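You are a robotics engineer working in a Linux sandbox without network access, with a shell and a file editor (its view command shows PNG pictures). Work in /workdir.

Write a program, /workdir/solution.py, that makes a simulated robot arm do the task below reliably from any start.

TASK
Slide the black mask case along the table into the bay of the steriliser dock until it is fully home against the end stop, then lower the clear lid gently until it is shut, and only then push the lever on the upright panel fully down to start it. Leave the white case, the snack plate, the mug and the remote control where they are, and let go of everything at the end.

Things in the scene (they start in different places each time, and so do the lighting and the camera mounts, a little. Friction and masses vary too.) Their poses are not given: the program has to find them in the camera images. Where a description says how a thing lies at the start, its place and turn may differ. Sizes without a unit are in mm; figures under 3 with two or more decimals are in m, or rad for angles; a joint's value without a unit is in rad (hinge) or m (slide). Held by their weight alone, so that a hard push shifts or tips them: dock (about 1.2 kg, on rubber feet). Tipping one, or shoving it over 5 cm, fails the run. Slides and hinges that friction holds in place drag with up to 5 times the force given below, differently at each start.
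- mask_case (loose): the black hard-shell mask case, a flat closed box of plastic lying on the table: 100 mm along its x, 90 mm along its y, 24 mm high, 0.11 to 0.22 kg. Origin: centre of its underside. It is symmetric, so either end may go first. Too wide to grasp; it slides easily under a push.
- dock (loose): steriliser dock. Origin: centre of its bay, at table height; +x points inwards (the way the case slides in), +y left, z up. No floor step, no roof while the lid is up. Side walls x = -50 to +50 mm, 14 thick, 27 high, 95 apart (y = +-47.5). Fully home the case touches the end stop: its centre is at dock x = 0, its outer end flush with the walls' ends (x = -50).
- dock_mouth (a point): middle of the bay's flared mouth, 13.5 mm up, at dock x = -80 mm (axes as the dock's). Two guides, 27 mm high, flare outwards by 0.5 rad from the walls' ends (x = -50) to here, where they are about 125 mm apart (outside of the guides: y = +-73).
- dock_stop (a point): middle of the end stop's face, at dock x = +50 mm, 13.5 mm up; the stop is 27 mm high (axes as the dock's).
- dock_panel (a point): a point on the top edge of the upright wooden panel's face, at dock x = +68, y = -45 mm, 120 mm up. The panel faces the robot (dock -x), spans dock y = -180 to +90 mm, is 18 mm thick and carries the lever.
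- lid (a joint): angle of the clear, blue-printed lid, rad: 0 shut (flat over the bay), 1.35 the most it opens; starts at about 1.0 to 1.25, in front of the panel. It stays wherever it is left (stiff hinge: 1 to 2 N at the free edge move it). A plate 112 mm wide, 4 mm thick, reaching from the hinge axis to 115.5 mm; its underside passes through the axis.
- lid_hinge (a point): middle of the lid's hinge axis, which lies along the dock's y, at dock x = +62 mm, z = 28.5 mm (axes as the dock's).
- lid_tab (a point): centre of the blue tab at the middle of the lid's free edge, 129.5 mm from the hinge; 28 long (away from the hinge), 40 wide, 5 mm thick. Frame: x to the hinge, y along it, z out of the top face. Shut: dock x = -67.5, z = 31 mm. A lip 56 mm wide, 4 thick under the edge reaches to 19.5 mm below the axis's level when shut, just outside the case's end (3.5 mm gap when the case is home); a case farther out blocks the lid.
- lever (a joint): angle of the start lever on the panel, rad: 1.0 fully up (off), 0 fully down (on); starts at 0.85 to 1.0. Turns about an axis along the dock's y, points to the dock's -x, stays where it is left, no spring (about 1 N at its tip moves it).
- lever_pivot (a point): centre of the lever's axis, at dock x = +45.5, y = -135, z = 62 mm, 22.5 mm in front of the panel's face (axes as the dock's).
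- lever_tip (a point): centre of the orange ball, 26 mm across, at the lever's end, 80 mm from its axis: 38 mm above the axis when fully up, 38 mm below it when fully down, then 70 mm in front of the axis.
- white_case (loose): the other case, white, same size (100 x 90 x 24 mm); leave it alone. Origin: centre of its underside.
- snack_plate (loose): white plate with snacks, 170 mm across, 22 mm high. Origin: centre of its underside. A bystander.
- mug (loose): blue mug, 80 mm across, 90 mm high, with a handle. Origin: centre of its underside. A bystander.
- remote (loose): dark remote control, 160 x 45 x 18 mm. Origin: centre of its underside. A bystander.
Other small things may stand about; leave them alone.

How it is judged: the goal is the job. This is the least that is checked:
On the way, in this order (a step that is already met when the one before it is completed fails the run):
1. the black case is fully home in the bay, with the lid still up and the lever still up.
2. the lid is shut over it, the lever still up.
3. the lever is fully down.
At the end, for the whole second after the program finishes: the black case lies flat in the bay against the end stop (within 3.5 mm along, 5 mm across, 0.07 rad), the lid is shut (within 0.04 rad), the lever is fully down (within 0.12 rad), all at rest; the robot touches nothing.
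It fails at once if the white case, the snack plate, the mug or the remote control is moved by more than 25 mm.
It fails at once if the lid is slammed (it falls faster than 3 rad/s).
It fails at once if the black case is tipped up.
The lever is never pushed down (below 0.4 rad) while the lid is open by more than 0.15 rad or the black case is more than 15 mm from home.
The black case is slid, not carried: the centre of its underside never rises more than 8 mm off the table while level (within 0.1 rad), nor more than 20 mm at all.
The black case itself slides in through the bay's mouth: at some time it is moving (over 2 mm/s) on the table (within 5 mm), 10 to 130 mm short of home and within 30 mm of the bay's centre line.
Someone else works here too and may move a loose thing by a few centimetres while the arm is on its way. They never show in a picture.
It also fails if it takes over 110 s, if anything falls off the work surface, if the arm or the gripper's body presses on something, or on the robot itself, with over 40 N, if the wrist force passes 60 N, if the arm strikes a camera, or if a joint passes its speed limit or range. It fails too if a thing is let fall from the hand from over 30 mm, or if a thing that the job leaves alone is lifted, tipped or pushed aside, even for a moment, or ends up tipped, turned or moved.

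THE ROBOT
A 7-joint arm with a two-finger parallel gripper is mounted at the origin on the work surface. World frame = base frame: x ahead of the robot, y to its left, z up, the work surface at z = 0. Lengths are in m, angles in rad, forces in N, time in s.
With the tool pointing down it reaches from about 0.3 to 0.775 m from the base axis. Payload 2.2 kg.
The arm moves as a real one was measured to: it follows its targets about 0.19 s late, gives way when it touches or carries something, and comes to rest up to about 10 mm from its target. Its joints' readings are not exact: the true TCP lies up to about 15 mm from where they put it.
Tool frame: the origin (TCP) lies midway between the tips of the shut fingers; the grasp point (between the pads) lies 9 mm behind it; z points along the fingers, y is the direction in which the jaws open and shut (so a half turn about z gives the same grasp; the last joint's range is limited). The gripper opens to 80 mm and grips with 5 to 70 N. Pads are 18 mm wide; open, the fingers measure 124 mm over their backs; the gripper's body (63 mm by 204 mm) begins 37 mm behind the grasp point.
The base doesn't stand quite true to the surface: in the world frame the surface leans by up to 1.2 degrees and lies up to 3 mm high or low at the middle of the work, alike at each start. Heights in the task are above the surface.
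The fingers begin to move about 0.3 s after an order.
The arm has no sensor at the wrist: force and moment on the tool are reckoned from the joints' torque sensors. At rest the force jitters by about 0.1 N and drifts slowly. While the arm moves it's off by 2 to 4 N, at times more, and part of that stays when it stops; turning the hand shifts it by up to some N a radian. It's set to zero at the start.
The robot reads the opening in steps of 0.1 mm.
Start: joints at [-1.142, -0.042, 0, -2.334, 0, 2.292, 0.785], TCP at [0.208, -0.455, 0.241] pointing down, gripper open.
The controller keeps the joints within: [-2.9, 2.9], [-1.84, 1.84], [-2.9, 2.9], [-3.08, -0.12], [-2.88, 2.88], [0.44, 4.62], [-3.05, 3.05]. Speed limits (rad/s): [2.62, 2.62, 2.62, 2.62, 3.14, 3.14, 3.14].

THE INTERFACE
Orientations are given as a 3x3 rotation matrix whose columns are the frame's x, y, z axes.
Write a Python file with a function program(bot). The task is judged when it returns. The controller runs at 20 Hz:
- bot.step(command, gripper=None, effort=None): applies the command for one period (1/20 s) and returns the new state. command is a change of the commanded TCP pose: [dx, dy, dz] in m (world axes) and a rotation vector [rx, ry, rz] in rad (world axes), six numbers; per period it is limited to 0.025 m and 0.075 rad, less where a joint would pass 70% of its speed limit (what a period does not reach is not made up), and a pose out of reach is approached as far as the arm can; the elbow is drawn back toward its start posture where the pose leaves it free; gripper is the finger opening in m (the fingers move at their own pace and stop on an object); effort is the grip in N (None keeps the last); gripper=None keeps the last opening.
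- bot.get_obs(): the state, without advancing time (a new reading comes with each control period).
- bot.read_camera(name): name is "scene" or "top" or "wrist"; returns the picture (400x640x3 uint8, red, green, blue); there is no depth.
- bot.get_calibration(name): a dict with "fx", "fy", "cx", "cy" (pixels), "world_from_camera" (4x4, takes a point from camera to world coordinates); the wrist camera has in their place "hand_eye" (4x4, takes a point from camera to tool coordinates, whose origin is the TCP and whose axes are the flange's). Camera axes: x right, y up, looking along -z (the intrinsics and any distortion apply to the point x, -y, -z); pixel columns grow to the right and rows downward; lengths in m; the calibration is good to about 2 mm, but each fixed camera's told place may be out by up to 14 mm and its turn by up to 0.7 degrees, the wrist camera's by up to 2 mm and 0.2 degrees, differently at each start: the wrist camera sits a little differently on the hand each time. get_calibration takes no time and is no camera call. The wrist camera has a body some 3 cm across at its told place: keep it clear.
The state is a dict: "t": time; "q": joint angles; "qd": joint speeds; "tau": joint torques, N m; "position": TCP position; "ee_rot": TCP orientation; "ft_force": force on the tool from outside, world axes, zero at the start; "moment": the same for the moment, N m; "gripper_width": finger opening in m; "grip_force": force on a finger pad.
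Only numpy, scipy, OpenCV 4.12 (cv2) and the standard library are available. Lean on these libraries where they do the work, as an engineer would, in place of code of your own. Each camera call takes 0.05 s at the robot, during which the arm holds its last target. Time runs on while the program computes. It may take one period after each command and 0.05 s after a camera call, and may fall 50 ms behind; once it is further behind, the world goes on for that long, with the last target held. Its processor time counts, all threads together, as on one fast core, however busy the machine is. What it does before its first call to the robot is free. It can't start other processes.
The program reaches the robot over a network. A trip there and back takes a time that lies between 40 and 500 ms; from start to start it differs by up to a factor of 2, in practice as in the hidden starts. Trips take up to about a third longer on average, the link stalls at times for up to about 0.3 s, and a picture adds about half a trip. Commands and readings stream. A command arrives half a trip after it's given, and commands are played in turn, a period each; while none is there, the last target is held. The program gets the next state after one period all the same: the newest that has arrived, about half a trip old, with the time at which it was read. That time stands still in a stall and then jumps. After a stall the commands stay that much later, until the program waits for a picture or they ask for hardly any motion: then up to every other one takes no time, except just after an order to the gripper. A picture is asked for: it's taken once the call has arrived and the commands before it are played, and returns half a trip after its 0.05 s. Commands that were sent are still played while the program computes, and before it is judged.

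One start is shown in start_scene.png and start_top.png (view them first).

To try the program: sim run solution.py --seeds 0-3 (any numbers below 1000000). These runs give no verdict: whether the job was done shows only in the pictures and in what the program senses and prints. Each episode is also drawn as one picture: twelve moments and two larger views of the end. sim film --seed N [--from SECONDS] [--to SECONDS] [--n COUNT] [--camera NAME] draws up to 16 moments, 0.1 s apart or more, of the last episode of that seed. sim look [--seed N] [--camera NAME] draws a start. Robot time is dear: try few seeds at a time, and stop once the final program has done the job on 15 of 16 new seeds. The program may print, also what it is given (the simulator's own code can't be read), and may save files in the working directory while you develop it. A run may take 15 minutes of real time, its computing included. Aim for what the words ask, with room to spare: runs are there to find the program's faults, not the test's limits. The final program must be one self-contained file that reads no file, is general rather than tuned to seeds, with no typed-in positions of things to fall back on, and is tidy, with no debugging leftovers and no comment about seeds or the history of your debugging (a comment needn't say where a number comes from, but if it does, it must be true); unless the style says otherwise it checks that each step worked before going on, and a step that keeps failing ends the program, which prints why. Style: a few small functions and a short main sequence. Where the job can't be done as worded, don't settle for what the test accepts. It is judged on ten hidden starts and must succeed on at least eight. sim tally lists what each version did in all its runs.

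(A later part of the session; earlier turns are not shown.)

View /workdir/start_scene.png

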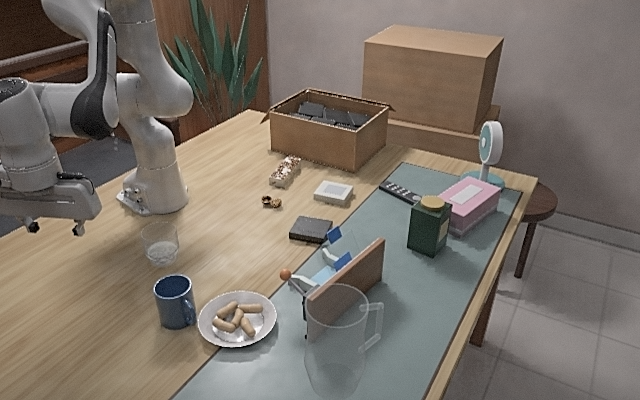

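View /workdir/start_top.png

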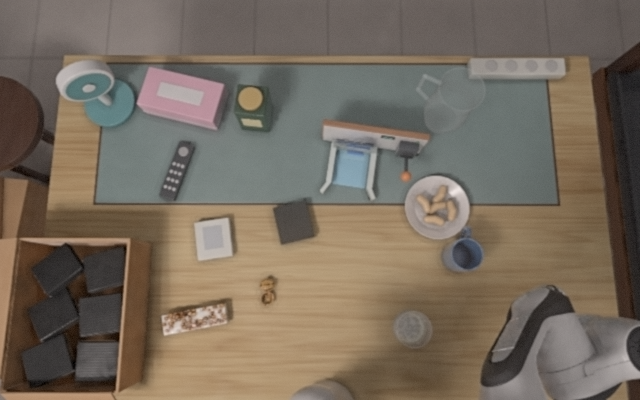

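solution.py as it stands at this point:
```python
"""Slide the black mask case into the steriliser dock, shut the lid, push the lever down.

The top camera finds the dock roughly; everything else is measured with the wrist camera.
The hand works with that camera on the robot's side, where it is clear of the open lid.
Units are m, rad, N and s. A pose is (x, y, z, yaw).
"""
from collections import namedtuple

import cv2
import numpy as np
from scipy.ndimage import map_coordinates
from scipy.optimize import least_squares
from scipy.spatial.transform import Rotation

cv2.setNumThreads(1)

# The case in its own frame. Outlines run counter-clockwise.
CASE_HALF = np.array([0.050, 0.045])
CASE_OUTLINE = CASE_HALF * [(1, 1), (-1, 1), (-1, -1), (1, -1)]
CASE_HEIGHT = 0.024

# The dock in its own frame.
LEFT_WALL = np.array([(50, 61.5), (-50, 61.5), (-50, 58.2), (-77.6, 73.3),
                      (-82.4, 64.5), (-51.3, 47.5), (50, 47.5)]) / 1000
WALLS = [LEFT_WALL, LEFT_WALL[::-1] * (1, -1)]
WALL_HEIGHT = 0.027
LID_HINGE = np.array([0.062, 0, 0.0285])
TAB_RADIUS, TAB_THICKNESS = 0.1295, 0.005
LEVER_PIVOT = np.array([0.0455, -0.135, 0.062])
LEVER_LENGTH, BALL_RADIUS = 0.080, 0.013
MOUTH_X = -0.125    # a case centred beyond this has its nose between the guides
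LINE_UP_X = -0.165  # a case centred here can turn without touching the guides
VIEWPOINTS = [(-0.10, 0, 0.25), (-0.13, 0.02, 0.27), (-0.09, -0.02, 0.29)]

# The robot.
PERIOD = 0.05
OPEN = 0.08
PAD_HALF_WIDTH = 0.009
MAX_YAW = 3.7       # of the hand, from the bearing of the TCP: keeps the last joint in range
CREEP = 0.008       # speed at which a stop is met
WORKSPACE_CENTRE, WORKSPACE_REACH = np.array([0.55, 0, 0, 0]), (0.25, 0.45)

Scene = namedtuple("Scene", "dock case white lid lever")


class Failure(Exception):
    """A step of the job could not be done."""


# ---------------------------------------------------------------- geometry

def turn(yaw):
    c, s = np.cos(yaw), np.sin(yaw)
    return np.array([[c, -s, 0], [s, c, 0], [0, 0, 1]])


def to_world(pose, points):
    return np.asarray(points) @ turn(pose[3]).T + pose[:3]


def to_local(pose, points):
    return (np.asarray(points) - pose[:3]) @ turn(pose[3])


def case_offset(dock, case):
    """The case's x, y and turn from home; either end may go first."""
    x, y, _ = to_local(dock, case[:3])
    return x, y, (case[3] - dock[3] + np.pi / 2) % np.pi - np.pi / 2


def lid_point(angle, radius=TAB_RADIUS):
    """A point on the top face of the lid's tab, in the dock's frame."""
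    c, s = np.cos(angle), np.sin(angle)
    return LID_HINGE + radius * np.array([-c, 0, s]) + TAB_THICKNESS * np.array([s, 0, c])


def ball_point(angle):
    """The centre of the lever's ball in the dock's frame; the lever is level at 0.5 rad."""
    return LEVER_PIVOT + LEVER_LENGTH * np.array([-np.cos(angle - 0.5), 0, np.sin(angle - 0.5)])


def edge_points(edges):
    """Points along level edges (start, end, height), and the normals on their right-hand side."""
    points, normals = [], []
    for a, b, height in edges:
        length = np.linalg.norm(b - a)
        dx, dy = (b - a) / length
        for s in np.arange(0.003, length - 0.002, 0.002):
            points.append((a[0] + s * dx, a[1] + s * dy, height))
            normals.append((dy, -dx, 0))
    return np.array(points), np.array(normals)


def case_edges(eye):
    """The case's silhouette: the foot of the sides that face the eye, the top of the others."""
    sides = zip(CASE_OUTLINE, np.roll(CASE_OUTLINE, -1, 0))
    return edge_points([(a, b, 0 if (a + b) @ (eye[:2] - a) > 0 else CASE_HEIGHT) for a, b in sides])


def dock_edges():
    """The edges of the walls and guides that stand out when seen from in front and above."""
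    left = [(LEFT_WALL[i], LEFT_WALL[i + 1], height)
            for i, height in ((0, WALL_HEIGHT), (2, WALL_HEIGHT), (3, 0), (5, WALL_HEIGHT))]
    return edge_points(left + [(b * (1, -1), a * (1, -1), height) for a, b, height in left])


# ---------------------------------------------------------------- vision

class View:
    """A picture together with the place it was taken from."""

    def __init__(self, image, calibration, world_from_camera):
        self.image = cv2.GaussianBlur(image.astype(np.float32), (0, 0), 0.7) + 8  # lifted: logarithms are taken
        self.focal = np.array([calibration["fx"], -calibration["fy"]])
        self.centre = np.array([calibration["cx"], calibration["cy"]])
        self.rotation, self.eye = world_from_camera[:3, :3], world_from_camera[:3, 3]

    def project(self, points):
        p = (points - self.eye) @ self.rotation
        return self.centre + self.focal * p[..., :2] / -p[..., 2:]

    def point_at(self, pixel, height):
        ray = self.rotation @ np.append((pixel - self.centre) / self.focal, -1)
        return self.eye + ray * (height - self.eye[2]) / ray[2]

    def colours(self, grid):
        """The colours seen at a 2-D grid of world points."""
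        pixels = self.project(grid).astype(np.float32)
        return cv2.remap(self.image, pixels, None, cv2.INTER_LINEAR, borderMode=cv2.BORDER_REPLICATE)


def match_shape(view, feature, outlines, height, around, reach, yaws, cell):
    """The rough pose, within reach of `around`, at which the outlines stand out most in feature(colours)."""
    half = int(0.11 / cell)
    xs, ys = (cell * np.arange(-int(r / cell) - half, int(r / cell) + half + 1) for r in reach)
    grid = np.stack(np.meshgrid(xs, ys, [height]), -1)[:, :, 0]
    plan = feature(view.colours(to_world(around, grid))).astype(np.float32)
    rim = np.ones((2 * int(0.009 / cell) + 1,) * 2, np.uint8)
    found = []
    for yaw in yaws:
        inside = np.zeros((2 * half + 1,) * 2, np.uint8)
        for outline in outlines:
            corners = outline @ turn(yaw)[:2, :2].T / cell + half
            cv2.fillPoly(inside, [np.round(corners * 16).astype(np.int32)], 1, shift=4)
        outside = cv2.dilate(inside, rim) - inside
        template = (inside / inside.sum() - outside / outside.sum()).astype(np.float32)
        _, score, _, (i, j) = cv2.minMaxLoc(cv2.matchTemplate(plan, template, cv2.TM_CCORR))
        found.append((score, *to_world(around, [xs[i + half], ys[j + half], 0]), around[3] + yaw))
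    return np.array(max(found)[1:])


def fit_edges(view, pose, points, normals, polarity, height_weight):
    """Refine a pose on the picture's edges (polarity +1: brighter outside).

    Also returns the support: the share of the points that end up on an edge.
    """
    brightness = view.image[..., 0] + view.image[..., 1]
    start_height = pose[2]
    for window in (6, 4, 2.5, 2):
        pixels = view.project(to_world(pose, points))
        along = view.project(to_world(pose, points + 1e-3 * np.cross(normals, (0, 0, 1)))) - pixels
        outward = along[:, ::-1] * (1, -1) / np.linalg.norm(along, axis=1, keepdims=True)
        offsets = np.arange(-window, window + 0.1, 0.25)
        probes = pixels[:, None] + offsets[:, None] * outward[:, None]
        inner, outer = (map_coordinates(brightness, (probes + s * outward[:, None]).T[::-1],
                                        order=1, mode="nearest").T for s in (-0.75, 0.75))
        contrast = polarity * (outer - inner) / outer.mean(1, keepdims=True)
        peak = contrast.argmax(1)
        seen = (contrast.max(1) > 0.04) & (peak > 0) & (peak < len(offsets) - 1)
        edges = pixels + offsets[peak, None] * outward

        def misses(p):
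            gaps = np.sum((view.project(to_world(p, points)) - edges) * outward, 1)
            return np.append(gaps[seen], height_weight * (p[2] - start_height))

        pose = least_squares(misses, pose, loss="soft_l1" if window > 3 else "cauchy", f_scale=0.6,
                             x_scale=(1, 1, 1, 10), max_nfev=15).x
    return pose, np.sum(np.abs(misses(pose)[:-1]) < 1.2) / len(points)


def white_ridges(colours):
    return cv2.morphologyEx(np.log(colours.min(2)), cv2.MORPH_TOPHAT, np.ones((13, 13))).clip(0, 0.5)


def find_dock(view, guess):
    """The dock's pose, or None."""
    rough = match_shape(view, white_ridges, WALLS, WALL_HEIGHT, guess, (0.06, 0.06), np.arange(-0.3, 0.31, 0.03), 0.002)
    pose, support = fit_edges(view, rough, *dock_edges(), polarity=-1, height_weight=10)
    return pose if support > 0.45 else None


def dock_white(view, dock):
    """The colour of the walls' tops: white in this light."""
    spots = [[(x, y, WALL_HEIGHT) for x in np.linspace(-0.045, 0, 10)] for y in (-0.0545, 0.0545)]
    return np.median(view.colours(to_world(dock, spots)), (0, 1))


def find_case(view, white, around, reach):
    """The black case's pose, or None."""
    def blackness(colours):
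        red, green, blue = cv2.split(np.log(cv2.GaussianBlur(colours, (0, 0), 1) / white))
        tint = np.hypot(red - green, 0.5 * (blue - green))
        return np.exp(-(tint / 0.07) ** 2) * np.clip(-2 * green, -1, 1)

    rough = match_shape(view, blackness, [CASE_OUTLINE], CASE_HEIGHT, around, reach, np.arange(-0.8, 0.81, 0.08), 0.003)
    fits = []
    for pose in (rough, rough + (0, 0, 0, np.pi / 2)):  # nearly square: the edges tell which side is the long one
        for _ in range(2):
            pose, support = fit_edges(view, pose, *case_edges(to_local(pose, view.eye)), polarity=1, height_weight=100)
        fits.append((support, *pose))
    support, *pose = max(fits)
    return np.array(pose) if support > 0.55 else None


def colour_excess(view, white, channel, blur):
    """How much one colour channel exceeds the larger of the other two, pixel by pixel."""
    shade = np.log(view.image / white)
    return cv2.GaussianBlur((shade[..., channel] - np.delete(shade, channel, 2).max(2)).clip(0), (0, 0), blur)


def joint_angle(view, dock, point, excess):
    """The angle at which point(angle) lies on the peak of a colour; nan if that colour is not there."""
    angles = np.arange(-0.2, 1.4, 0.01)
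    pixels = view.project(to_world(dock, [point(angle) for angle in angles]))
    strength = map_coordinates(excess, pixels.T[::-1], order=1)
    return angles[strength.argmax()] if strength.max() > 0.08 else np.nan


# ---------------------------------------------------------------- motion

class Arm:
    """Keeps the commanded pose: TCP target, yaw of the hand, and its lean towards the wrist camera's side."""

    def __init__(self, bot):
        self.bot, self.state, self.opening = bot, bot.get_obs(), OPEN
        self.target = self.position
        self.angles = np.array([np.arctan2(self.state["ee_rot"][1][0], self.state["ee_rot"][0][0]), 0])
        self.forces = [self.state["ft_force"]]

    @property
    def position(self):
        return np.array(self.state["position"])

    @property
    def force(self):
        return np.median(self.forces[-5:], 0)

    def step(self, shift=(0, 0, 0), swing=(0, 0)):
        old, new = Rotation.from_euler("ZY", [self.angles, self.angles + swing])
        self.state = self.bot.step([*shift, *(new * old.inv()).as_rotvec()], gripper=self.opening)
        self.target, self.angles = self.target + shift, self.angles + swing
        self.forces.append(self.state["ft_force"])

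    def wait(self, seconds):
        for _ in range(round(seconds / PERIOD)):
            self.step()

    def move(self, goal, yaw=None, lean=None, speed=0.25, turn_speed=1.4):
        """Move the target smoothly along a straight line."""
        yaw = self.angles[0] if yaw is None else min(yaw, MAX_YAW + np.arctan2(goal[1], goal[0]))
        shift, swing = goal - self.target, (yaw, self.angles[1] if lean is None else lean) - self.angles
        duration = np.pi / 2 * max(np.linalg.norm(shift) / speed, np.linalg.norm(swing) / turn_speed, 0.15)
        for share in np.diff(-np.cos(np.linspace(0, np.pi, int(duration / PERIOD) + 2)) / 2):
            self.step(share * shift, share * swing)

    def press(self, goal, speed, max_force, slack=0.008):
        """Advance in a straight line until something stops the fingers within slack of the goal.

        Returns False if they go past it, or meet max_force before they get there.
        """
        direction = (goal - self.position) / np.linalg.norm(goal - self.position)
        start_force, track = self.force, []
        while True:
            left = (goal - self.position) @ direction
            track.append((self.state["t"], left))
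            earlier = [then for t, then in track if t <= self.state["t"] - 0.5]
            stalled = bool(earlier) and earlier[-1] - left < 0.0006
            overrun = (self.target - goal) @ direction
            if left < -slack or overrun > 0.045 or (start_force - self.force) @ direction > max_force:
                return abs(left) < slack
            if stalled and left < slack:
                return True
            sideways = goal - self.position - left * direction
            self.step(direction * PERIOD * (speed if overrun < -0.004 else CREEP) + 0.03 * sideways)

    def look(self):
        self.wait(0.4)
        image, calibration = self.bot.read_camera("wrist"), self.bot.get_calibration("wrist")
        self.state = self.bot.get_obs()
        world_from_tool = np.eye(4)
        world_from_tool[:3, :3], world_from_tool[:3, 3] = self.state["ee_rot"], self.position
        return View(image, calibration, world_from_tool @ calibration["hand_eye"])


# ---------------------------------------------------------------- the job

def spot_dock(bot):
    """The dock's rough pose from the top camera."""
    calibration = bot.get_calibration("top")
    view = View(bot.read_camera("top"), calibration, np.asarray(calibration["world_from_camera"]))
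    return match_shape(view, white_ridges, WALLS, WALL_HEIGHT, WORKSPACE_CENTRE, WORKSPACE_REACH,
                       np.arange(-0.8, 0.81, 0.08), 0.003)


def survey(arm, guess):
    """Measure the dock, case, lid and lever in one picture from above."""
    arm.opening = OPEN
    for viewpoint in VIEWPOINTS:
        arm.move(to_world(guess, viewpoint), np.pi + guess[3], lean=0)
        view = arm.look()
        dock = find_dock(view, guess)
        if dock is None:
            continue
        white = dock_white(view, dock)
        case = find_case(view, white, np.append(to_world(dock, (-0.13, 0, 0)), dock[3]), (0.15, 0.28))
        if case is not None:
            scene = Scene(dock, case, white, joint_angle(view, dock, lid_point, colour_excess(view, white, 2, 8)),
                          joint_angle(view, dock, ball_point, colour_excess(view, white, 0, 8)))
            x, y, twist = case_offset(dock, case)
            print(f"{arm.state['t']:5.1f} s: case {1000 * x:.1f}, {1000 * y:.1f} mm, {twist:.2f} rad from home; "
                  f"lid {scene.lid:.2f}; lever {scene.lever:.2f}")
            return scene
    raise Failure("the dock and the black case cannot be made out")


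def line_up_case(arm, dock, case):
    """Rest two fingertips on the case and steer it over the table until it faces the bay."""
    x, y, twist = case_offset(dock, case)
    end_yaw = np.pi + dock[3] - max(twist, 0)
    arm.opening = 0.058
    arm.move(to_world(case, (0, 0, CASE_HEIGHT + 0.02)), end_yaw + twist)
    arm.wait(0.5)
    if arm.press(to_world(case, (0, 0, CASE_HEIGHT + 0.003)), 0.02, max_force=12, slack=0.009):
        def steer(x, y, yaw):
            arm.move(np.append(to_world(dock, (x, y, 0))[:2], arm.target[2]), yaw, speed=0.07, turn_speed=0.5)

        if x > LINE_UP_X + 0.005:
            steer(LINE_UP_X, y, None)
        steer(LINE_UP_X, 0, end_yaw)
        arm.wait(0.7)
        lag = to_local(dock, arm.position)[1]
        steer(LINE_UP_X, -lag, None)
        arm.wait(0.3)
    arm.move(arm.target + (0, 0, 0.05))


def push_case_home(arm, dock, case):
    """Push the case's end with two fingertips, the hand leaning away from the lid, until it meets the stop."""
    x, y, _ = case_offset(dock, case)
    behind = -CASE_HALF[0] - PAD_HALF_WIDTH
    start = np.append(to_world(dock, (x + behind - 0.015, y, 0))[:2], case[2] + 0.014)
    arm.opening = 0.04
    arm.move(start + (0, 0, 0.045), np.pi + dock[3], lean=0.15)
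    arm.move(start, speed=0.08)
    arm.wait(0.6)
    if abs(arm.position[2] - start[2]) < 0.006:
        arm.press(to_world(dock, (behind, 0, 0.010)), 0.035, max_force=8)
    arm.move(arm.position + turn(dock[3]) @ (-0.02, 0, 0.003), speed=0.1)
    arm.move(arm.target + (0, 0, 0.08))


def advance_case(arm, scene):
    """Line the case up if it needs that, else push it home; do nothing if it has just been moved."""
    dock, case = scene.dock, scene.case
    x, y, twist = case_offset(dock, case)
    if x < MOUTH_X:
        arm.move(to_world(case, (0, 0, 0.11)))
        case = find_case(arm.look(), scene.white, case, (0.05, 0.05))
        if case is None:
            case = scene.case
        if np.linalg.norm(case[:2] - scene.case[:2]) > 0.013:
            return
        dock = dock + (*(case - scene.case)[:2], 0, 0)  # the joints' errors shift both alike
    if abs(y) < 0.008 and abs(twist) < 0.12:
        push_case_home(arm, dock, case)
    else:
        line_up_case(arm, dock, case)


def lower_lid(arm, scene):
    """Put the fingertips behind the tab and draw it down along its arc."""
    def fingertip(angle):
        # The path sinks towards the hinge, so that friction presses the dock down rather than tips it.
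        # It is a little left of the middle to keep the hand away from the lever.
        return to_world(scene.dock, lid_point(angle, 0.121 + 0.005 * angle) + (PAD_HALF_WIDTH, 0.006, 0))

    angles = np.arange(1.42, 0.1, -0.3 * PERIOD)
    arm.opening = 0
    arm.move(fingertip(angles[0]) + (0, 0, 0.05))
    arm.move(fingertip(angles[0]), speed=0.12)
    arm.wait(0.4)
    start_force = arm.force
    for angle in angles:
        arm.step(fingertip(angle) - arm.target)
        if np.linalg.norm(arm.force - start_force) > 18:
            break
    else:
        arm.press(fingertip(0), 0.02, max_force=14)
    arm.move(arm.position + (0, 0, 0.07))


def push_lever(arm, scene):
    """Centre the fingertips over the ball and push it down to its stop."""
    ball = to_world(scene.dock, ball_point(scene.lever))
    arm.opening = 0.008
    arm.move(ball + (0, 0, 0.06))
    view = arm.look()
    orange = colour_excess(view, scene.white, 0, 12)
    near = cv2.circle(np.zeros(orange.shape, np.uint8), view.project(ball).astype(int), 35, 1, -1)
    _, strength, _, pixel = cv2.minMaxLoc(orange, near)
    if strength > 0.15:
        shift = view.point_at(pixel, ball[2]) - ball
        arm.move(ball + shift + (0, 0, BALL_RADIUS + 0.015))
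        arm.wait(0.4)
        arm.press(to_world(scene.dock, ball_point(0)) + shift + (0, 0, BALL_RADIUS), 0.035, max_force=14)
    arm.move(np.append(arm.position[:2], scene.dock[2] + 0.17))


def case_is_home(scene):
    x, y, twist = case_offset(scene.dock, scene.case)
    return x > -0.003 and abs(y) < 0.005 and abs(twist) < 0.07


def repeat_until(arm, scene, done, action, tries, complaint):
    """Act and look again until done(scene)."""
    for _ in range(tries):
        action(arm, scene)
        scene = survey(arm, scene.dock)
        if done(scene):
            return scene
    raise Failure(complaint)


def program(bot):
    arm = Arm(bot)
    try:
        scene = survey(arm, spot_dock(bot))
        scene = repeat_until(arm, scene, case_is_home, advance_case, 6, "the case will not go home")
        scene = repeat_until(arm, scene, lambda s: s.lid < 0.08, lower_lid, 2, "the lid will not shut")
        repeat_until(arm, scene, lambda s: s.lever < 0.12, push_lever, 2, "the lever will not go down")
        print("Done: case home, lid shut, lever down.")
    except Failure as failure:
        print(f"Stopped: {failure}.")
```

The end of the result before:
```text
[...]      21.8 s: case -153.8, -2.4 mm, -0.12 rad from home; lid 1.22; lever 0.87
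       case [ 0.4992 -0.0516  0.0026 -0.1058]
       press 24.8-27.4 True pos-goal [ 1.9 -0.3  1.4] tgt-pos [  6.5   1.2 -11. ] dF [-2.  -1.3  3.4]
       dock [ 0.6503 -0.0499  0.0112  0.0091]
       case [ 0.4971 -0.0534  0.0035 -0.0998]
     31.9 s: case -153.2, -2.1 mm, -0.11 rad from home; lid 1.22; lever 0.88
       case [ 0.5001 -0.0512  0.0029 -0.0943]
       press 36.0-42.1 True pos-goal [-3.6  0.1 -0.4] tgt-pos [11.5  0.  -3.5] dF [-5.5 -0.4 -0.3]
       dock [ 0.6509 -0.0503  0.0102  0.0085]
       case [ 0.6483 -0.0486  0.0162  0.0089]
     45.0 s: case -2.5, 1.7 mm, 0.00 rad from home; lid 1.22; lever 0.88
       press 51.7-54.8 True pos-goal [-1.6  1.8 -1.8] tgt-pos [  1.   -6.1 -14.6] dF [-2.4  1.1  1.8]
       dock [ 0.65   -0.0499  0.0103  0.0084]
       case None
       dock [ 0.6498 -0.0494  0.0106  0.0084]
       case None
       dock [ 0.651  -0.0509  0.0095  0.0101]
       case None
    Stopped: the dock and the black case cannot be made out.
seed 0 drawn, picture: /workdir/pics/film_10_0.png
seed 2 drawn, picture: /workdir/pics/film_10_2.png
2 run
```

```bash
cd /workdir; cat > t4.py <<'E'
from solution import *
import pickle
np.set_printoptions(precision=1,suppress=True,linewidth=150)
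R=[]
for k,g,t0,t1 in (('455736',[.639,-.058,.011,-.038],35,44),('921598',[.65,-.05,.011,.008],12.5,20)):
  D=pickle.load(open(f'd/r_{k}.pkl','rb'));g=np.array(g)
  R.append(np.hstack([cv2.resize(D['shots'][i][1][140:390,150:430,::-1],None,fx=3,fy=3,interpolation=cv2.INTER_CUBIC) for i in (-4,-3)]))
  for p,o in D['log'][::4]:
    if t0<o['t']<t1:
      q=to_local(g,o['position'])-LID_HINGE-(.009,0,0)
      print(round(o['t'],2),to_local(g,p)*1000,to_local(g,o['position'])*1000,o['ft_force'],'r %.0f a %.2f'%(1000*np.hypot(q[0],q[2]),np.arctan2(q[2],-q[0])),'yaw %.3f'%np.arctan2(-o['ee_rot'][1,0],-o['ee_rot'][0,0]))
cv2.imwrite('m.png',np.vstack(R))
E
python3 t4.py
```

View /workdir/m.png

```text
35.2 [ 56.6   5.4 156.2] [ 51.3   6.6 190.6] [ 1.8 -5.3  0.3] r 163 a 1.45 yaw -0.030
35.38 [ 56.6   5.4 155.6] [ 50.7   6.6 173.6] [ 2.1 -6.   0.4] r 146 a 1.43 yaw -0.030
35.59 [ 56.6   5.4 155.6] [ 51.4   6.6 157.6] [ 1.3 -6.9 -0.2] r 131 a 1.42 yaw -0.030
35.8 [ 52.8   5.4 154.9] [ 51.5   6.7 155.7] [ 1.4 -6.6  0.1] r 129 a 1.42 yaw -0.030
35.99 [ 45.3   5.4 153.3] [ 51.6   6.8 155.7] [ 1.2 -6.6  0.3] r 129 a 1.42 yaw -0.030
36.2 [ 38.    5.4 151.3] [ 51.7   6.8 155.3] [ 1.7 -6.7  0.7] r 128 a 1.42 yaw -0.030
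36.38 [ 30.7   5.4 148.8] [ 49.1   6.9 151. ] [ 1.9 -6.5 -0.4] r 124 a 1.39 yaw -0.030
36.58 [ 23.7   5.4 145.9] [ 43.1   7.1 147.2] [ 2.6 -5.9  0. ] r 122 a 1.34 yaw -0.031
36.79 [ 16.9   5.4 142.6] [ 35.8   7.2 145.1] [ 2.2 -5.7 -0.5] r 122 a 1.28 yaw -0.031
37.0 [ 10.3   5.4 138.9] [ 28.4   7.2 142.4] [ 3.  -5.4 -0.2] r 122 a 1.21 yaw -0.032
37.18 [  3.9   5.4 134.8] [ 22.    7.2 139.2] [ 4.5 -5.9  0.9] r 121 a 1.15 yaw -0.032
37.4 [ -2.2   5.4 130.4] [ 18.7   7.3 137.9] [ 5.7 -6.5  1.6] r 121 a 1.12 yaw -0.032
37.59 [ -8.    5.4 125.6] [ 13.    7.3 135. ] [ 5.6 -6.9  2. ] r 121 a 1.07 yaw -0.033
37.8 [-13.5   5.4 120.4] [  6.3   7.4 131.1] [ 4.3 -6.6  2.9] r 121 a 1.01 yaw -0.033
37.99 [-18.6   5.4 115. ] [  0.2   7.5 127.1] [ 4.1 -6.   2.9] r 121 a 0.95 yaw -0.034
38.2 [-23.4   5.4 109.3] [ -6.2   7.5 122.2] [ 4.  -6.9  3.6] r 121 a 0.88 yaw -0.034
38.4 [-27.9   5.4 103.3] [-12.1   7.6 117.1] [ 4.1 -6.6  3.9] r 121 a 0.82 yaw -0.034
38.6 [-32.    5.4  97.1] [-17.7   7.7 111.5] [ 3.2 -6.   3.4] r 121 a 0.75 yaw -0.035
38.8 [-35.6   5.4  90.7] [-23.    7.7 105.5] [ 3.  -5.8  3.4] r 122 a 0.69 yaw -0.035
39.0 [-38.9   5.4  84. ] [-27.9   7.7  99.4] [ 2.9 -5.   3.3] r 122 a 0.62 yaw -0.036
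39.2 [-41.8   5.4  77.3] [-32.    7.8  94. ] [ 3.2 -4.2  2.3] r 122 a 0.57 yaw -0.036
39.4 [-44.3   5.4  70.3] [-35.2   7.8  89.3] [ 4.7 -4.5  2.1] r 122 a 0.52 yaw -0.036
39.6 [-46.3   5.4  63.3] [-38.1   7.8  84.1] [ 4.2 -4.1  2.4] r 122 a 0.47 yaw -0.037
39.8 [-47.9   5.4  56.1] [-41.3   7.9  77.3] [ 3.5 -4.2  3.1] r 122 a 0.41 yaw -0.037
40.0 [-49.1   5.4  48.9] [-44.1   7.9  70.3] [ 3.5 -4.1  2.9] r 122 a 0.35 yaw -0.037
40.2 [-49.7   5.1  44.1] [-46.5   7.9  63.2] [ 2.6 -4.2  2.6] r 123 a 0.29 yaw -0.037
40.4 [-50.1   4.8  40.2] [-48.4   7.9  56.2] [ 2.2 -4.5  3. ] r 123 a 0.23 yaw -0.038
40.58 [-50.4   4.4  36.8] [-49.5   7.8  51.4] [ 1.8 -3.7  3.1] r 123 a 0.19 yaw -0.038
40.8 [-50.4   4.2  35.2] [-50.2   7.8  47.4] [ 1.4 -3.3  3.3] r 123 a 0.15 yaw -0.038
41.0 [-50.4   3.9  33.6] [-50.7   7.8  44.2] [ 0.7 -3.2  3.4] r 123 a 0.13 yaw -0.038
41.2 [-50.3   3.6  32. ] [-50.9   7.8  42.4] [ 1.1 -3.1  3.3] r 123 a 0.11 yaw -0.038
41.39 [-50.3   3.2  30.4] [-51.    7.7  41.1] [ 1.4 -3.1  3.3] r 123 a 0.10 yaw -0.038
41.6 [-50.3   2.9  28.8] [-51.2   7.7  39.5] [ 1.4 -2.7  3.1] r 123 a 0.09 yaw -0.038
41.79 [-50.3   2.6  27.2] [-51.4   7.7  38. ] [ 1.1 -2.7  3.1] r 123 a 0.08 yaw -0.039
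42.0 [-50.3   2.2  25.6] [-51.5   7.7  36.3] [ 1.6 -2.9  3.3] r 123 a 0.06 yaw -0.039
42.2 [-50.3   1.8  24. ] [-51.6   7.7  34.8] [ 1.6 -2.7  2.4] r 123 a 0.05 yaw -0.039
42.4 [-50.3   1.5  22.4] [-51.7   7.6  33.3] [ 1.8 -3.1  2.7] r 123 a 0.04 yaw -0.039
42.6 [-50.4   1.1  20.8] [-51.8   7.6  31.8] [ 2.  -3.5  2.8] r 123 a 0.03 yaw -0.039
42.8 [-50.4   0.7  19.2] [-51.8   7.6  30.8] [ 1.6 -2.8  4.8] r 123 a 0.02 yaw -0.039
42.99 [-50.5   0.3  17.6] [-51.8   7.6  30.8] [ 1.5 -2.6  4.7] r 123 a 0.02 yaw -0.039
43.2 [-50.6  -0.1  16. ] [-51.8   7.6  30.7] [ 1.1 -2.5  5.6] r 123 a 0.02 yaw -0.039
43.39 [-50.9   2.1  40.8] [-51.8   7.6  30.7] [ 0.8 -2.6  6.5] r 123 a 0.02 yaw -0.039
43.6 [-51.6   6.3  86.1] [-51.7   7.6  30.8] [ 0.5 -2.4  5.2] r 123 a 0.02 yaw -0.039
43.79 [-52.1   7.5 101.7] [-48.2   6.2  39.2] [ 1.5 -5.  -3.3] r 120 a 0.09 yaw -0.040
12.63 [-149.4  -48.3   46. ] [-149.9  -48.2  102.6] [-1.5 -1.5  1.9] r 233 a 0.32 yaw -0.038
12.82 [-149.4  -48.2   35.9] [-151.3  -50.2   81.9] [-2.6 -1.1  2.2] r 229 a 0.24 yaw -0.217
13.03 [-149.4  -48.2   35.9] [-154.7  -47.9   49.3] [-1.1 -0.5  0.1] r 227 a 0.09 yaw -0.412
13.24 [-149.4  -48.2   35.9] [-155.9  -46.6   35.4] [-2.4 -1.   0.5] r 227 a 0.03 yaw -0.477
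13.43 [-148.4  -48.4   33.1] [-153.3  -47.4   36.8] [-2.9 -1.2  0. ] r 224 a 0.04 yaw -0.488
13.62 [-147.4  -48.6   29.2] [-152.8  -47.5   37.1] [-3.1 -0.9 -0. ] r 224 a 0.04 yaw -0.491
13.82 [-146.4  -48.8   25.3] [-153.   -47.5   36.6] [-2.5 -1.3  0.1] r 224 a 0.04 yaw -0.492
14.03 [-145.9  -48.9   23.2] [-152.6  -47.7   33.6] [-2.2 -1.   0.3] r 224 a 0.02 yaw -0.493
14.23 [-145.5  -48.9   21.6] [-151.8  -48.    29.6] [-1.5 -0.6  0.8] r 223 a 0.00 yaw -0.493
14.43 [-145.1  -49.    20.1] [-151.2  -48.2   27. ] [-1.8 -0.4  0.6] r 222 a -0.01 yaw -0.494
14.64 [-144.7  -49.    18.5] [-150.6  -47.9   25.5] [-1.5 -0.1  1. ] r 222 a -0.01 yaw -0.495
14.83 [-144.3  -49.1   17. ] [-150.1  -47.8   24.2] [-1.8 -0.5  0.8] r 221 a -0.02 yaw -0.496
15.03 [-143.8  -49.3   15.4] [-149.7  -47.8   22.6] [-1.7 -0.2  0.9] r 221 a -0.03 yaw -0.497
15.23 [-143.4  -49.4   13.9] [-149.3  -47.8   21.1] [-2.  -0.2  1.1] r 220 a -0.03 yaw -0.497
15.44 [-143.   -49.5   12.3] [-148.7  -47.9   20.2] [-2.3  0.4  2.4] r 220 a -0.04 yaw -0.498
15.63 [-142.5  -49.7   10.8] [-148.6  -47.9   20.2] [-3.   0.6  3.4] r 220 a -0.04 yaw -0.499
15.83 [-142.2  -49.8    9.3] [-148.1  -48.    20.2] [-3.2  0.6  4.3] r 219 a -0.04 yaw -0.500
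16.02 [-146.6  -49.5    8.9] [-147.4  -48.1   20.2] [-3.9  0.7  5.5] r 219 a -0.04 yaw -0.500
16.23 [-159.5  -48.5    8.9] [-146.9  -48.3   20.2] [-3.9  1.   6.3] r 218 a -0.04 yaw -0.502
16.43 [-164.   -48.1    8.9] [-147.1  -48.3   20. ] [-2.8  1.7 10.4] r 218 a -0.04 yaw -0.503
16.63 [-164.   -45.5    8.9] [-147.8  -48.3   20.1] [ 0.4  1.3 10. ] r 219 a -0.04 yaw -0.502
16.79 [-164.   -39.8    8.9] [-149.8  -48.3   20.1] [1.4 0.  8.7] r 221 a -0.04 yaw -0.501
17.03 [-164.1  -31.8    8.9] [-151.1  -47.6   19.9] [ 0.9 -2.3  8. ] r 222 a -0.04 yaw -0.482
17.24 [-164.1  -22.6    8.9] [-152.4  -46.2   19.8] [-0.5 -3.4  8.8] r 224 a -0.04 yaw -0.454
17.43 [-164.1  -13.7    8.9] [-154.   -40.5   19.7] [-1.5 -4.1  8.2] r 225 a -0.04 yaw -0.388
17.64 [-164.1   -6.1    8.9] [-154.7  -30.4   19.6] [-1.4 -4.4  8.3] r 226 a -0.04 yaw -0.294
17.84 [-164.1   -1.1    8.9] [-155.   -21.    19.5] [-1.9 -4.3  9.1] r 226 a -0.04 yaw -0.199
18.03 [-164.1    0.6    8.9] [-155.1  -13.3   19.5] [-1.3 -4.8  9.3] r 226 a -0.04 yaw -0.118
18.23 [-164.1    0.6    8.9] [-155.3   -7.7   19.5] [-1.  -3.7 10.3] r 226 a -0.04 yaw -0.054
18.44 [-164.1    0.6    8.9] [-155.5   -5.3   19.5] [-1.5 -3.3 10.6] r 227 a -0.04 yaw -0.022
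18.62 [-164.1    0.6    8.9] [-155.8   -5.2   19.5] [-1.5 -3.5 10.1] r 227 a -0.04 yaw -0.014
18.84 [-164.1    2.6    8.9] [-155.9   -5.2   19.5] [-1.4 -3.1 10. ] r 227 a -0.04 yaw -0.011
18.97 [-164.1    6.5    8.9] [-155.9   -5.2   19.5] [-1.5 -2.8 10.1] r 227 a -0.04 yaw -0.010
19.24 [-164.1    6.5    8.9] [-155.9   -4.9   19.5] [-1.2 -3.3  9.8] r 227 a -0.04 yaw -0.007
19.43 [-164.1    6.5   28.3] [-155.5   -1.2   19.5] [-1.2 -3.4  9.6] r 227 a -0.04 yaw 0.000
19.64 [-164.1    6.5   58.9] [-155.3    0.7   19.5] [-1.6 -3.1  9.2] r 227 a -0.04 yaw 0.004
19.84 [-160.4    6.1   69.8] [-156.     1.8   20.5] [-1.3 -1.  -0.8] r 227 a -0.04 yaw 0.004
```

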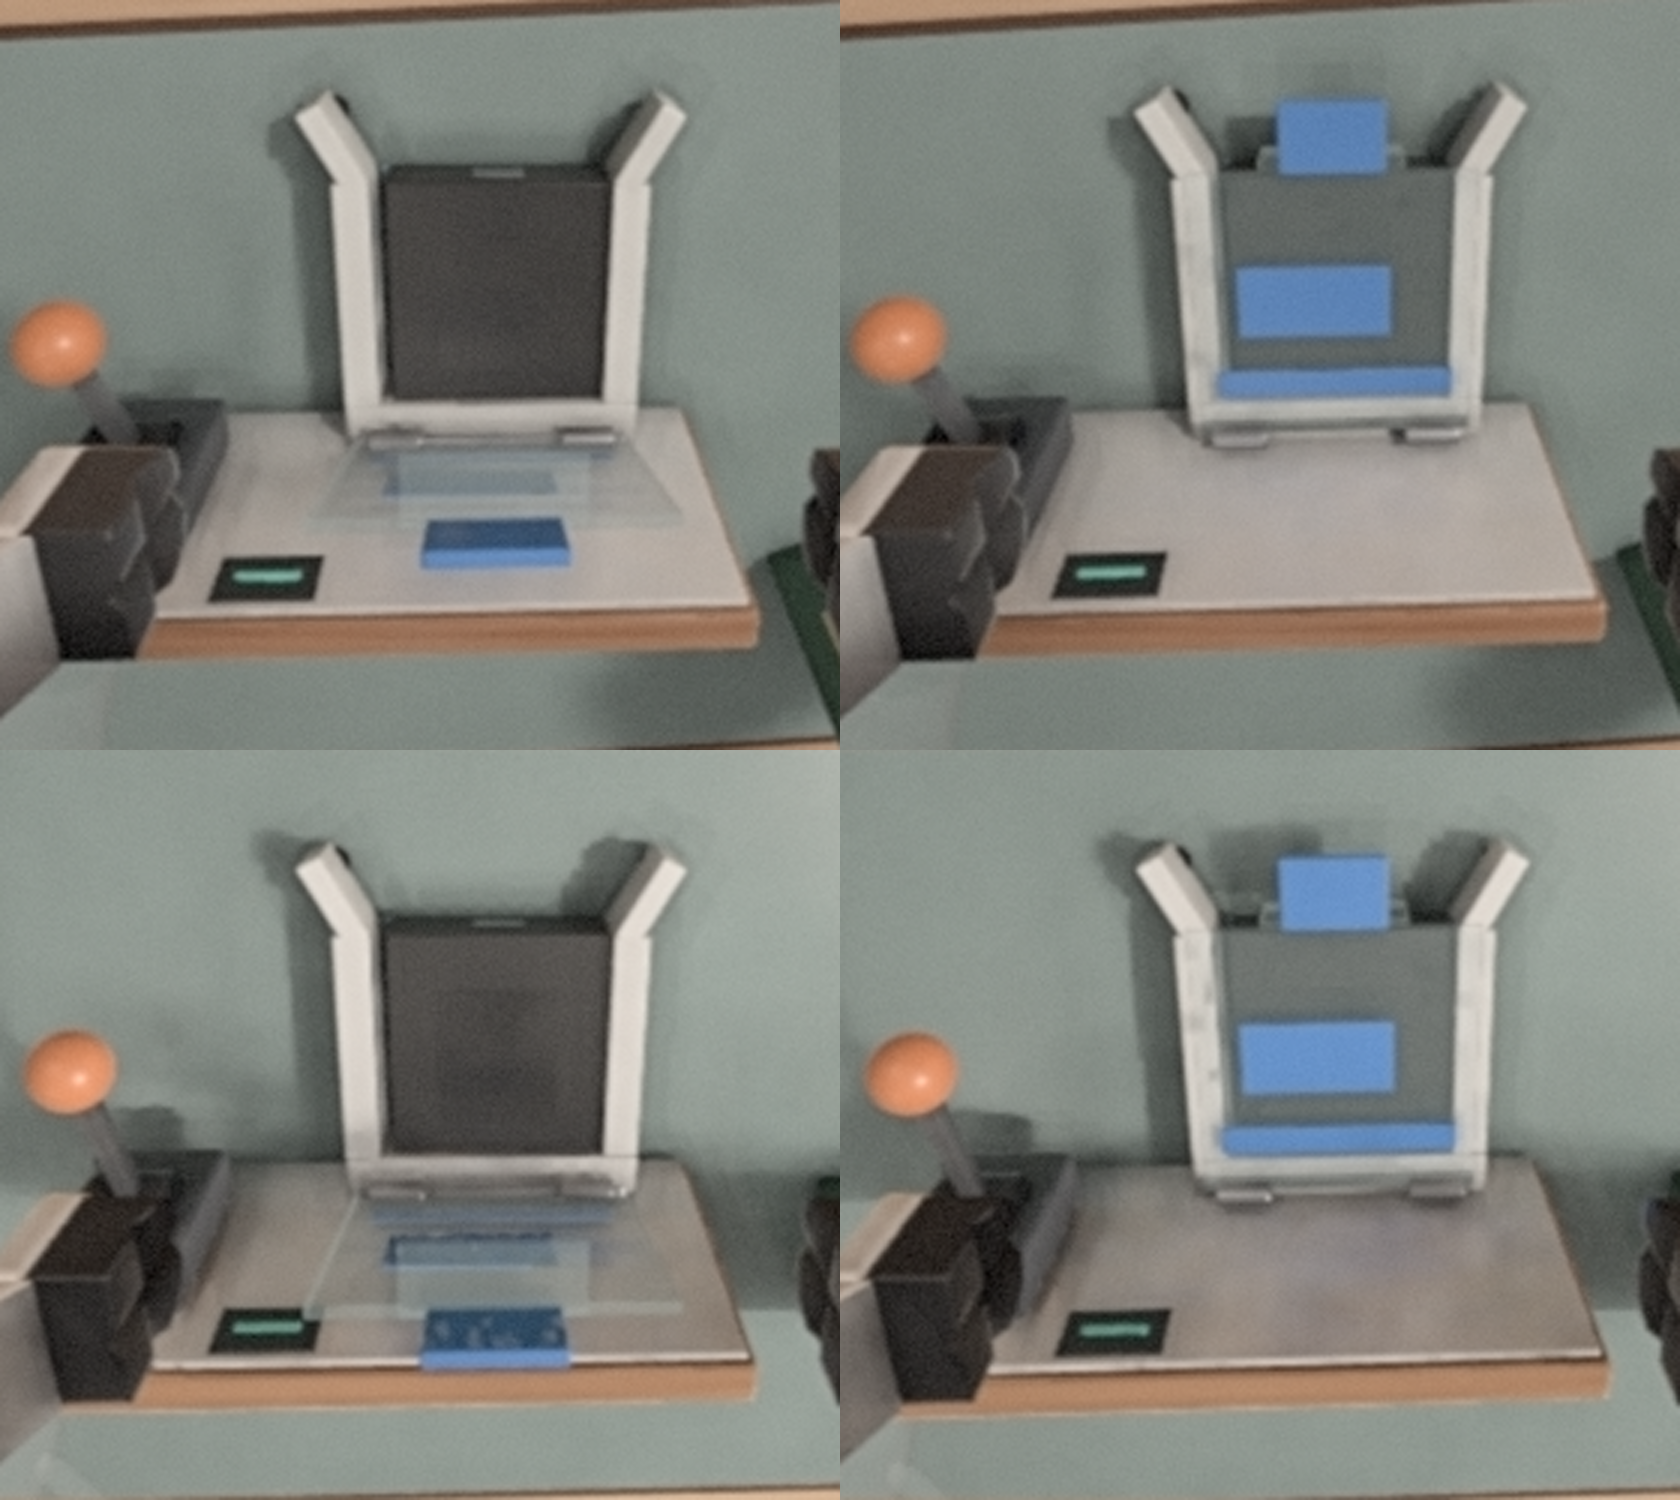

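```bash
cd /workdir; cat > t5.py <<'E'
from solution import *
import pickle
np.set_printoptions(precision=2,suppress=True,linewidth=150)
for k,t0,t1 in (('455736',11,18.6),('921598',14.6,20.3),('921598',26,30.5)):
  D=pickle.load(open(f'd/r_{k}.pkl','rb'));print(k)
  L=[o for p,o in D['log'] if t0<o['t']<t1]
  f0=np.mean([o['ft_force'] for o in L[:6]],0);m0=np.mean([o['moment'] for o in L[:6]],0)
  for i in range(0,len(L)-6,6):
    o=L[i];R=o['ee_rot'];f=np.mean([o['ft_force'] for o in L[i:i+6]],0)-f0;m=np.mean([o['moment'] for o in L[i:i+6]],0)-m0
    print(round(o['t'],2),(o['position']*1000).round(1),f@R,m@R,R[2,:2]*1000,round(np.arctan2(-R[1,0],-R[0,0]),3))
E
python3 t5.py
```

```text
455736
11.05 [469.  117.8  36.1] [0. 0. 0.] [0. 0. 0.] [13.13 -4.47] -0.034
11.35 [469.5 117.9  33.9] [0.42 0.13 0.27] [-0.04  0.05  0.02] [12.5  -6.14] -0.033
11.65 [470.1 118.2  31.6] [0.04 0.12 0.46] [-0.03 -0.01  0.  ] [12.31 -6.93] -0.034
11.95 [470.7 118.7  29.3] [ 0.47 -0.31 -1.05] [-0.01  0.09 -0.03] [12.38 -6.94] -0.036
12.24 [471.2 119.   29. ] [ 1.02 -0.31 -1.97] [-0.04  0.19 -0.02] [11.74 -7.15] -0.039
12.55 [472.1 119.4  29. ] [ 1.26 -0.32 -3.34] [-0.05  0.26 -0.01] [ 9.77 -6.75] -0.041
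12.85 [473.2 119.8  28.9] [ 1.49 -0.1  -4.04] [-0.07  0.29 -0.02] [ 7.79 -6.36] -0.043
13.15 [473.6 119.8  28.9] [ 1.21  1.45 -3.65] [-0.26  0.23  0.01] [ 6.9  -5.55] -0.046
13.45 [475. 117.  29.] [ 1.37  3.08 -3.35] [-0.56  0.22  0.07] [ 3.88 -4.05] -0.059
13.75 [477.4 108.6  29. ] [ 1.01  3.64 -3.59] [-0.8   0.15  0.06] [ 1.55 -5.5 ] -0.081
14.05 [480.6  95.2  29.1] [ 1.69  4.35 -5.65] [-0.83  0.3   0.09] [ 0.18 -5.19] -0.113
14.34 [484.   78.7  29.2] [ 1.57  3.85 -8.23] [-0.55  0.31  0.06] [-2.77 -3.71] -0.15
14.64 [486.9  59.9  29.3] [ 0.97  3.8  -8.03] [-0.54  0.19  0.03] [-5.71 -2.36] -0.193
14.94 [488.1  38.7  29.5] [ 1.26  3.84 -8.9 ] [-0.47  0.28  0.04] [-6.54 -1.79] -0.239
15.24 [488.5  18.   29.6] [ 1.53  3.09 -8.85] [-0.35  0.32  0.02] [-6.33 -1.38] -0.284
15.55 [488.7  -1.4  29.8] [ 0.86  3.42 -8.36] [-0.44  0.21 -0.01] [-6.31 -0.92] -0.326
15.85 [488.5 -17.3  29.9] [ 1.85  4.35 -8.54] [-0.57  0.37  0.05] [-6.48 -0.54] -0.361
16.15 [488.  -29.2  30. ] [ 2.16  4.02 -8.77] [-0.51  0.44  0.05] [-6.6  -0.25] -0.387
16.4 [487.6 -35.8  30. ] [ 2.24  4.16 -8.72] [-0.53  0.43  0.05] [-6.67 -0.17] -0.401
16.75 [487.3 -39.6  30.1] [ 2.31  4.37 -8.53] [-0.56  0.44  0.05] [-6.72 -0.14] -0.409
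17.05 [487.3 -39.8  30.1] [ 2.22  4.26 -8.52] [-0.56  0.43  0.05] [-6.73 -0.14] -0.409
17.35 [487.2 -40.3  30.1] [ 2.31  3.84 -8.1 ] [-0.49  0.43  0.04] [-6.73 -0.14] -0.41
17.65 [486.8 -45.3  30.1] [ 2.94  3.29 -7.47] [-0.42  0.53  0.07] [-6.81 -0.15] -0.416
17.94 [486.5 -48.6  30.2] [2.13 1.47 1.43] [-0.32  0.35  0.04] [-6.86  0.1 ] -0.419
18.24 [486.9 -51.4  42.1] [ 0.49 -1.41  3.42] [ 0.11  0.07 -0.05] [-5.24  1.35] -0.423
921598
14.64 [499.8 -99.1  36.5] [0. 0. 0.] [0. 0. 0.] [13.33 -6.73] -0.495
14.93 [500.5 -99.   34.5] [ 0.3   0.03 -0.1 ] [ 0.   -0.02 -0.03] [13.57 -5.62] -0.496
15.23 [501.1 -99.   32.1] [ 1.    0.08 -1.29] [ 0.02  0.07 -0.05] [13.95 -4.49] -0.497
15.53 [501.7 -99.1  31.2] [ 1.6  -0.02 -2.75] [ 0.08  0.17 -0.06] [13.98 -3.23] -0.498
15.83 [502.3 -99.2  31.2] [ 2.36  0.01 -4.22] [ 0.2   0.22 -0.09] [13.41 -1.92] -0.5
16.13 [503.3 -99.4  31.2] [ 2.87  0.16 -6.5 ] [ 0.27  0.33 -0.07] [11.98 -0.61] -0.501
16.43 [503.3 -99.5  31. ] [-0.24  2.03 -9.36] [ 0.08 -0.23 -0.1 ] [8.56 1.33] -0.503
16.74 [501.2 -99.5  31.1] [-2.5   1.41 -7.98] [ 0.23 -0.38 -0.04] [-9.88  6.56] -0.502
17.03 [499.3 -98.8  30.9] [-2.8  -1.39 -7.73] [ 0.76 -0.32  0.02] [-10.53   1.93] -0.482
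17.33 [497.  -95.4  30.8] [-1.8  -3.14 -7.55] [ 0.88 -0.14  0.07] [-8.03 -2.25] -0.426
17.64 [495.6 -81.6  30.6] [-1.03 -3.8  -7.96] [ 0.85 -0.04  0.05] [-4.46 -4.45] -0.294
17.93 [495.1 -68.4  30.5] [-0.64 -3.87 -8.55] [0.79 0.03 0.04] [-3.18 -5.96] -0.158
18.23 [494.8 -58.9  30.5] [-0.47 -3.02 -9.51] [0.73 0.11 0.05] [-2.47 -6.17] -0.054
18.54 [494.4 -56.5  30.5] [-0.07 -2.96 -9.38] [0.77 0.15 0.05] [-2.07 -5.45] -0.016
18.84 [494.2 -56.5  30.5] [-0.16 -2.67 -9.33] [0.78 0.16 0.05] [-1.89 -5.45] -0.011
18.97 [494.1 -56.5  30.5] [-0.3  -2.91 -9.05] [0.8  0.1  0.03] [-1.86 -5.45] -0.01
19.43 [494.5 -52.4  30.5] [-0.24 -2.89 -8.36] [ 0.82  0.09 -0.01] [-3.12 -5.45] 0.0
19.74 [494.7 -50.5  30.6] [-0.56 -0.33  1.41] [0.17 0.06 0.  ] [-3.21 -5.99] 0.004
921598
26.03 [498.  -52.1  37.3] [0. 0. 0.] [0. 0. 0.] [15.42 -0.68] -0.088
26.32 [498.7 -52.1  35.2] [ 0.35 -0.38  0.38] [ 0.02 -0.01 -0.02] [15.32 -0.57] -0.088
26.62 [499.3 -52.   33. ] [ 0.8  -1.09  0.  ] [-0.    0.01 -0.04] [15.34 -0.44] -0.088
26.93 [500.1 -51.9  31.1] [ 1.73 -1.06 -1.48] [ 0.06  0.13 -0.04] [15.15 -0.35] -0.089
27.23 [500.6 -51.9  31.1] [ 2.49 -1.25 -2.76] [ 0.13  0.22 -0.04] [14.51 -0.36] -0.089
27.52 [501.5 -51.9  31. ] [ 2.94 -1.28 -4.  ] [ 0.19  0.31 -0.05] [13.05 -0.37] -0.09
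27.82 [502.1 -51.9  31. ] [ 1.51 -0.52 -7.49] [ 0.27  0.07 -0.09] [11.71 -0.37] -0.09
28.13 [501.7 -51.9  30.7] [-1.17 -0.71 -7.72] [ 0.44 -0.32 -0.1 ] [-7.62 -0.33] -0.091
28.36 [500.6 -51.8  30.7] [-1.65 -2.03 -7.7 ] [ 0.79 -0.03  0.07] [-10.    -0.51] -0.072
28.73 [498.3 -51.6  30.7] [-2.08 -2.6  -7.84] [0.85 0.07 0.13] [-7.41 -0.9 ] -0.014
29.02 [498.2 -51.6  30.7] [-1.96 -2.7  -7.88] [0.87 0.08 0.13] [-7.26 -0.91] -0.01
29.32 [498.1 -51.6  30.7] [-2.01 -2.8  -7.79] [0.88 0.05 0.12] [-7.23 -0.91] -0.01
29.62 [498.1 -51.6  30.7] [-2.19 -2.55 -6.1 ] [0.74 0.01 0.11] [-7.22 -0.91] -0.01
29.92 [497.6 -51.2  31.2] [-0.7  -0.43  3.12] [0.17 0.11 0.04] [-7.27 -0.72] -0.009
```

```bash
cd /workdir; python3 - <<'E'
import pickle,numpy as np,glob
for f in glob.glob('d/r_*'):
  L=[o for p,o in pickle.load(open(f,'rb'))['log'] if o['position'][2]>.06 and o['t']>6]
  F=np.array([o['ft_force']@o['ee_rot'] for o in L]);M=np.array([o['moment']@o['ee_rot'] for o in L])
  A=np.c_[F[:,1],np.ones(len(F))];c=np.linalg.lstsq(A,M[:,0])[0];print(f,c,np.std(A@c-M[:,0]))
s=open('solution.py').read()
s=s.replace('self.state["ee_rot"][0][0]), 0])','self.state["ee_rot"][0][0]), 0, 0])').replace('swing=(0, 0))','swing=(0, 0, 0))').replace('from_euler("ZY"','from_euler("ZYX"').replace('else lean) - self.angles','else lean, self.angles[2]) - self.angles')
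s=s[:s.index('def program')]+'''
def program(bot):
    arm=Arm(bot);sc=survey(arm,spot_dock(bot));dock,case=sc.dock,sc.case
    arm.move(to_world(case,(0,0,.11)));case=find_case(arm.look(),sc.white,case,(.05,.05))
    x,y,twist=case_offset(dock,case);end=np.pi+dock[3]-max(twist,0);arm.opening=.062
    arm.move(to_world(case, (0, 0, CASE_HEIGHT + 0.02)), end + twist);arm.wait(.5)
    def wr():
        o=arm.state;R=o['ee_rot'];f=o['ft_force']@R;m=o['moment']@R;return np.array([f[2],m[0]+.19*f[1]])
    w0=wr()
    arm.press(to_world(case, (0, 0, CASE_HEIGHT + 0.003)), 0.02, max_force=12, slack=0.009)
    for i in range(80):
        w=wr()-w0;arm.step(swing=(0,0,PERIOD*np.clip(w[1]*.06,-.015,.015)))
        if i%8==0:print(w,arm.angles[2].round(4),arm.state['ee_rot'][2,1].round(4))
    arm.move(arm.target,end,turn_speed=.4);arm.wait(.6);print(wr()-w0)
    arm.move(arm.target+(0,0,.09));c=find_case(arm.look(),sc.white,case,(.05,.05));print('twist',twist,case_offset(dock,c)[2],c-case)
'''
open('dev.py','w').write(s+open('wrap.py').read())
E
sim run dev.py --seeds 2,3,4
```

```text
d/r_921598.pkl [0.03454144 0.04507694] 0.09711485011291003
d/r_455736.pkl [-0.15360022  0.12835583] 0.055945921752953466
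d/r_595251.pkl [-0.20979366  0.13165987] 0.20886371811273147
seed 2: ran (21.3 s, 0.54 s of it while the program computed)
  peaks (forces smoothed over 0.04 s; joint_speed as a share of its limit): {'wrist_N': 8.24, 'joint_speed': 0.33}; upsets: ['mask_case was moved 19 mm at 6.9 s']
  printed:
    id 921598
      5.8 s: case -166.8, -40.0 mm, -0.53 rad from home; lid 1.22; lever 0.88
    [-3.401  -0.3657] -0.0008 -0.0057
    [-4.9431 -0.3545] -0.0067 -0.0047
    [-4.8158 -0.1847] -0.0125 -0.0023
    [-7.31   0.072] -0.0133 0.0011
    [-7.2484  0.0465] -0.0117 0.0024
    [-7.3135  0.0446] -0.0103 0.0024
    [-7.4789  0.0665] -0.0083 0.0024
    [-7.3742  0.0765] -0.0065 0.0024
    [-6.5684  0.0507] -0.0048 0.0024
    [-6.1645  0.0052] -0.0036 0.0024
    [-5.1381  0.1812]
    twist -0.5169925133552322 -0.1603310642401492 [ 0.0053  0.0019 -0.0013  0.3567]
seed 3: ran (21.32 s, 0.54 s of it while the program computed)
  peaks (forces smoothed over 0.04 s; joint_speed as a share of its limit): {'wrist_N': 6.18, 'joint_speed': 0.37}; upsets: ['mask_case was moved 25 mm at 4.2 s']
  printed:
    id 873448
      5.8 s: case -157.4, 142.6 mm, -0.53 rad from home; lid 1.02; lever 0.88
    [-2.9682 -0.0971] -0.0003 -0.0068
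    [-4.2146 -0.1922] -0.0036 -0.0048
    [-3.8739 -0.197 ] -0.0075 -0.0029
    [-3.6632 -0.1261] -0.011 -0.0006
    [-3.678  -0.1248] -0.014 0.0016
    [-3.7169 -0.0651] -0.0161 0.0031
    [-3.6927  0.1141] -0.0148 0.004
    [-3.6739  0.1199] -0.0118 0.004
    [-3.5919  0.1222] -0.009 0.004
    [-3.7164  0.1558] -0.006 0.004
    [-6.2627  0.3301]
    twist -0.5346716607927675 -0.17205449659457916 [ 0.0071  0.0037 -0.0023  0.3626]
seed 4: ran (21.27 s, 0.53 s of it while the program computed)
  peaks (forces smoothed over 0.04 s; joint_speed as a share of its limit): {'wrist_N': 6.01, 'joint_speed': 0.3}
  printed:
    id 347554
      6.0 s: case -175.0, -103.6 mm, 0.49 rad from home; lid 1.00; lever 0.88
    [-4.4572  0.162 ] 0.0005 0.0014
    [-5.9925  0.2603] 0.0058 0.001
    [-5.9025  0.2444] 0.0116 0.0005
    [-5.9355  0.2141] 0.0174 -0.0014
    [-6.0968  0.2202] 0.0229 -0.0038
    [-5.8047  0.2282] 0.028 -0.0089
    [-5.8587  0.1217] 0.0323 -0.0137
    [-5.8405 -0.2212] 0.0296 -0.017
    [-6.0741 -0.2392] 0.0242 -0.0172
    [-6.1128 -0.2293] 0.0189 -0.0172
    [-4.3623 -0.1481]
    twist 0.5027385203169117 0.12219875895103716 [ 0.004  -0.0023 -0.0008 -0.3805]
seed 2 drawn, picture: /workdir/pics/film_13_2.png
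seed 3 drawn, picture: /workdir/pics/film_13_3.png
seed 4 drawn, picture: /workdir/pics/film_13_4.png
3 run
```

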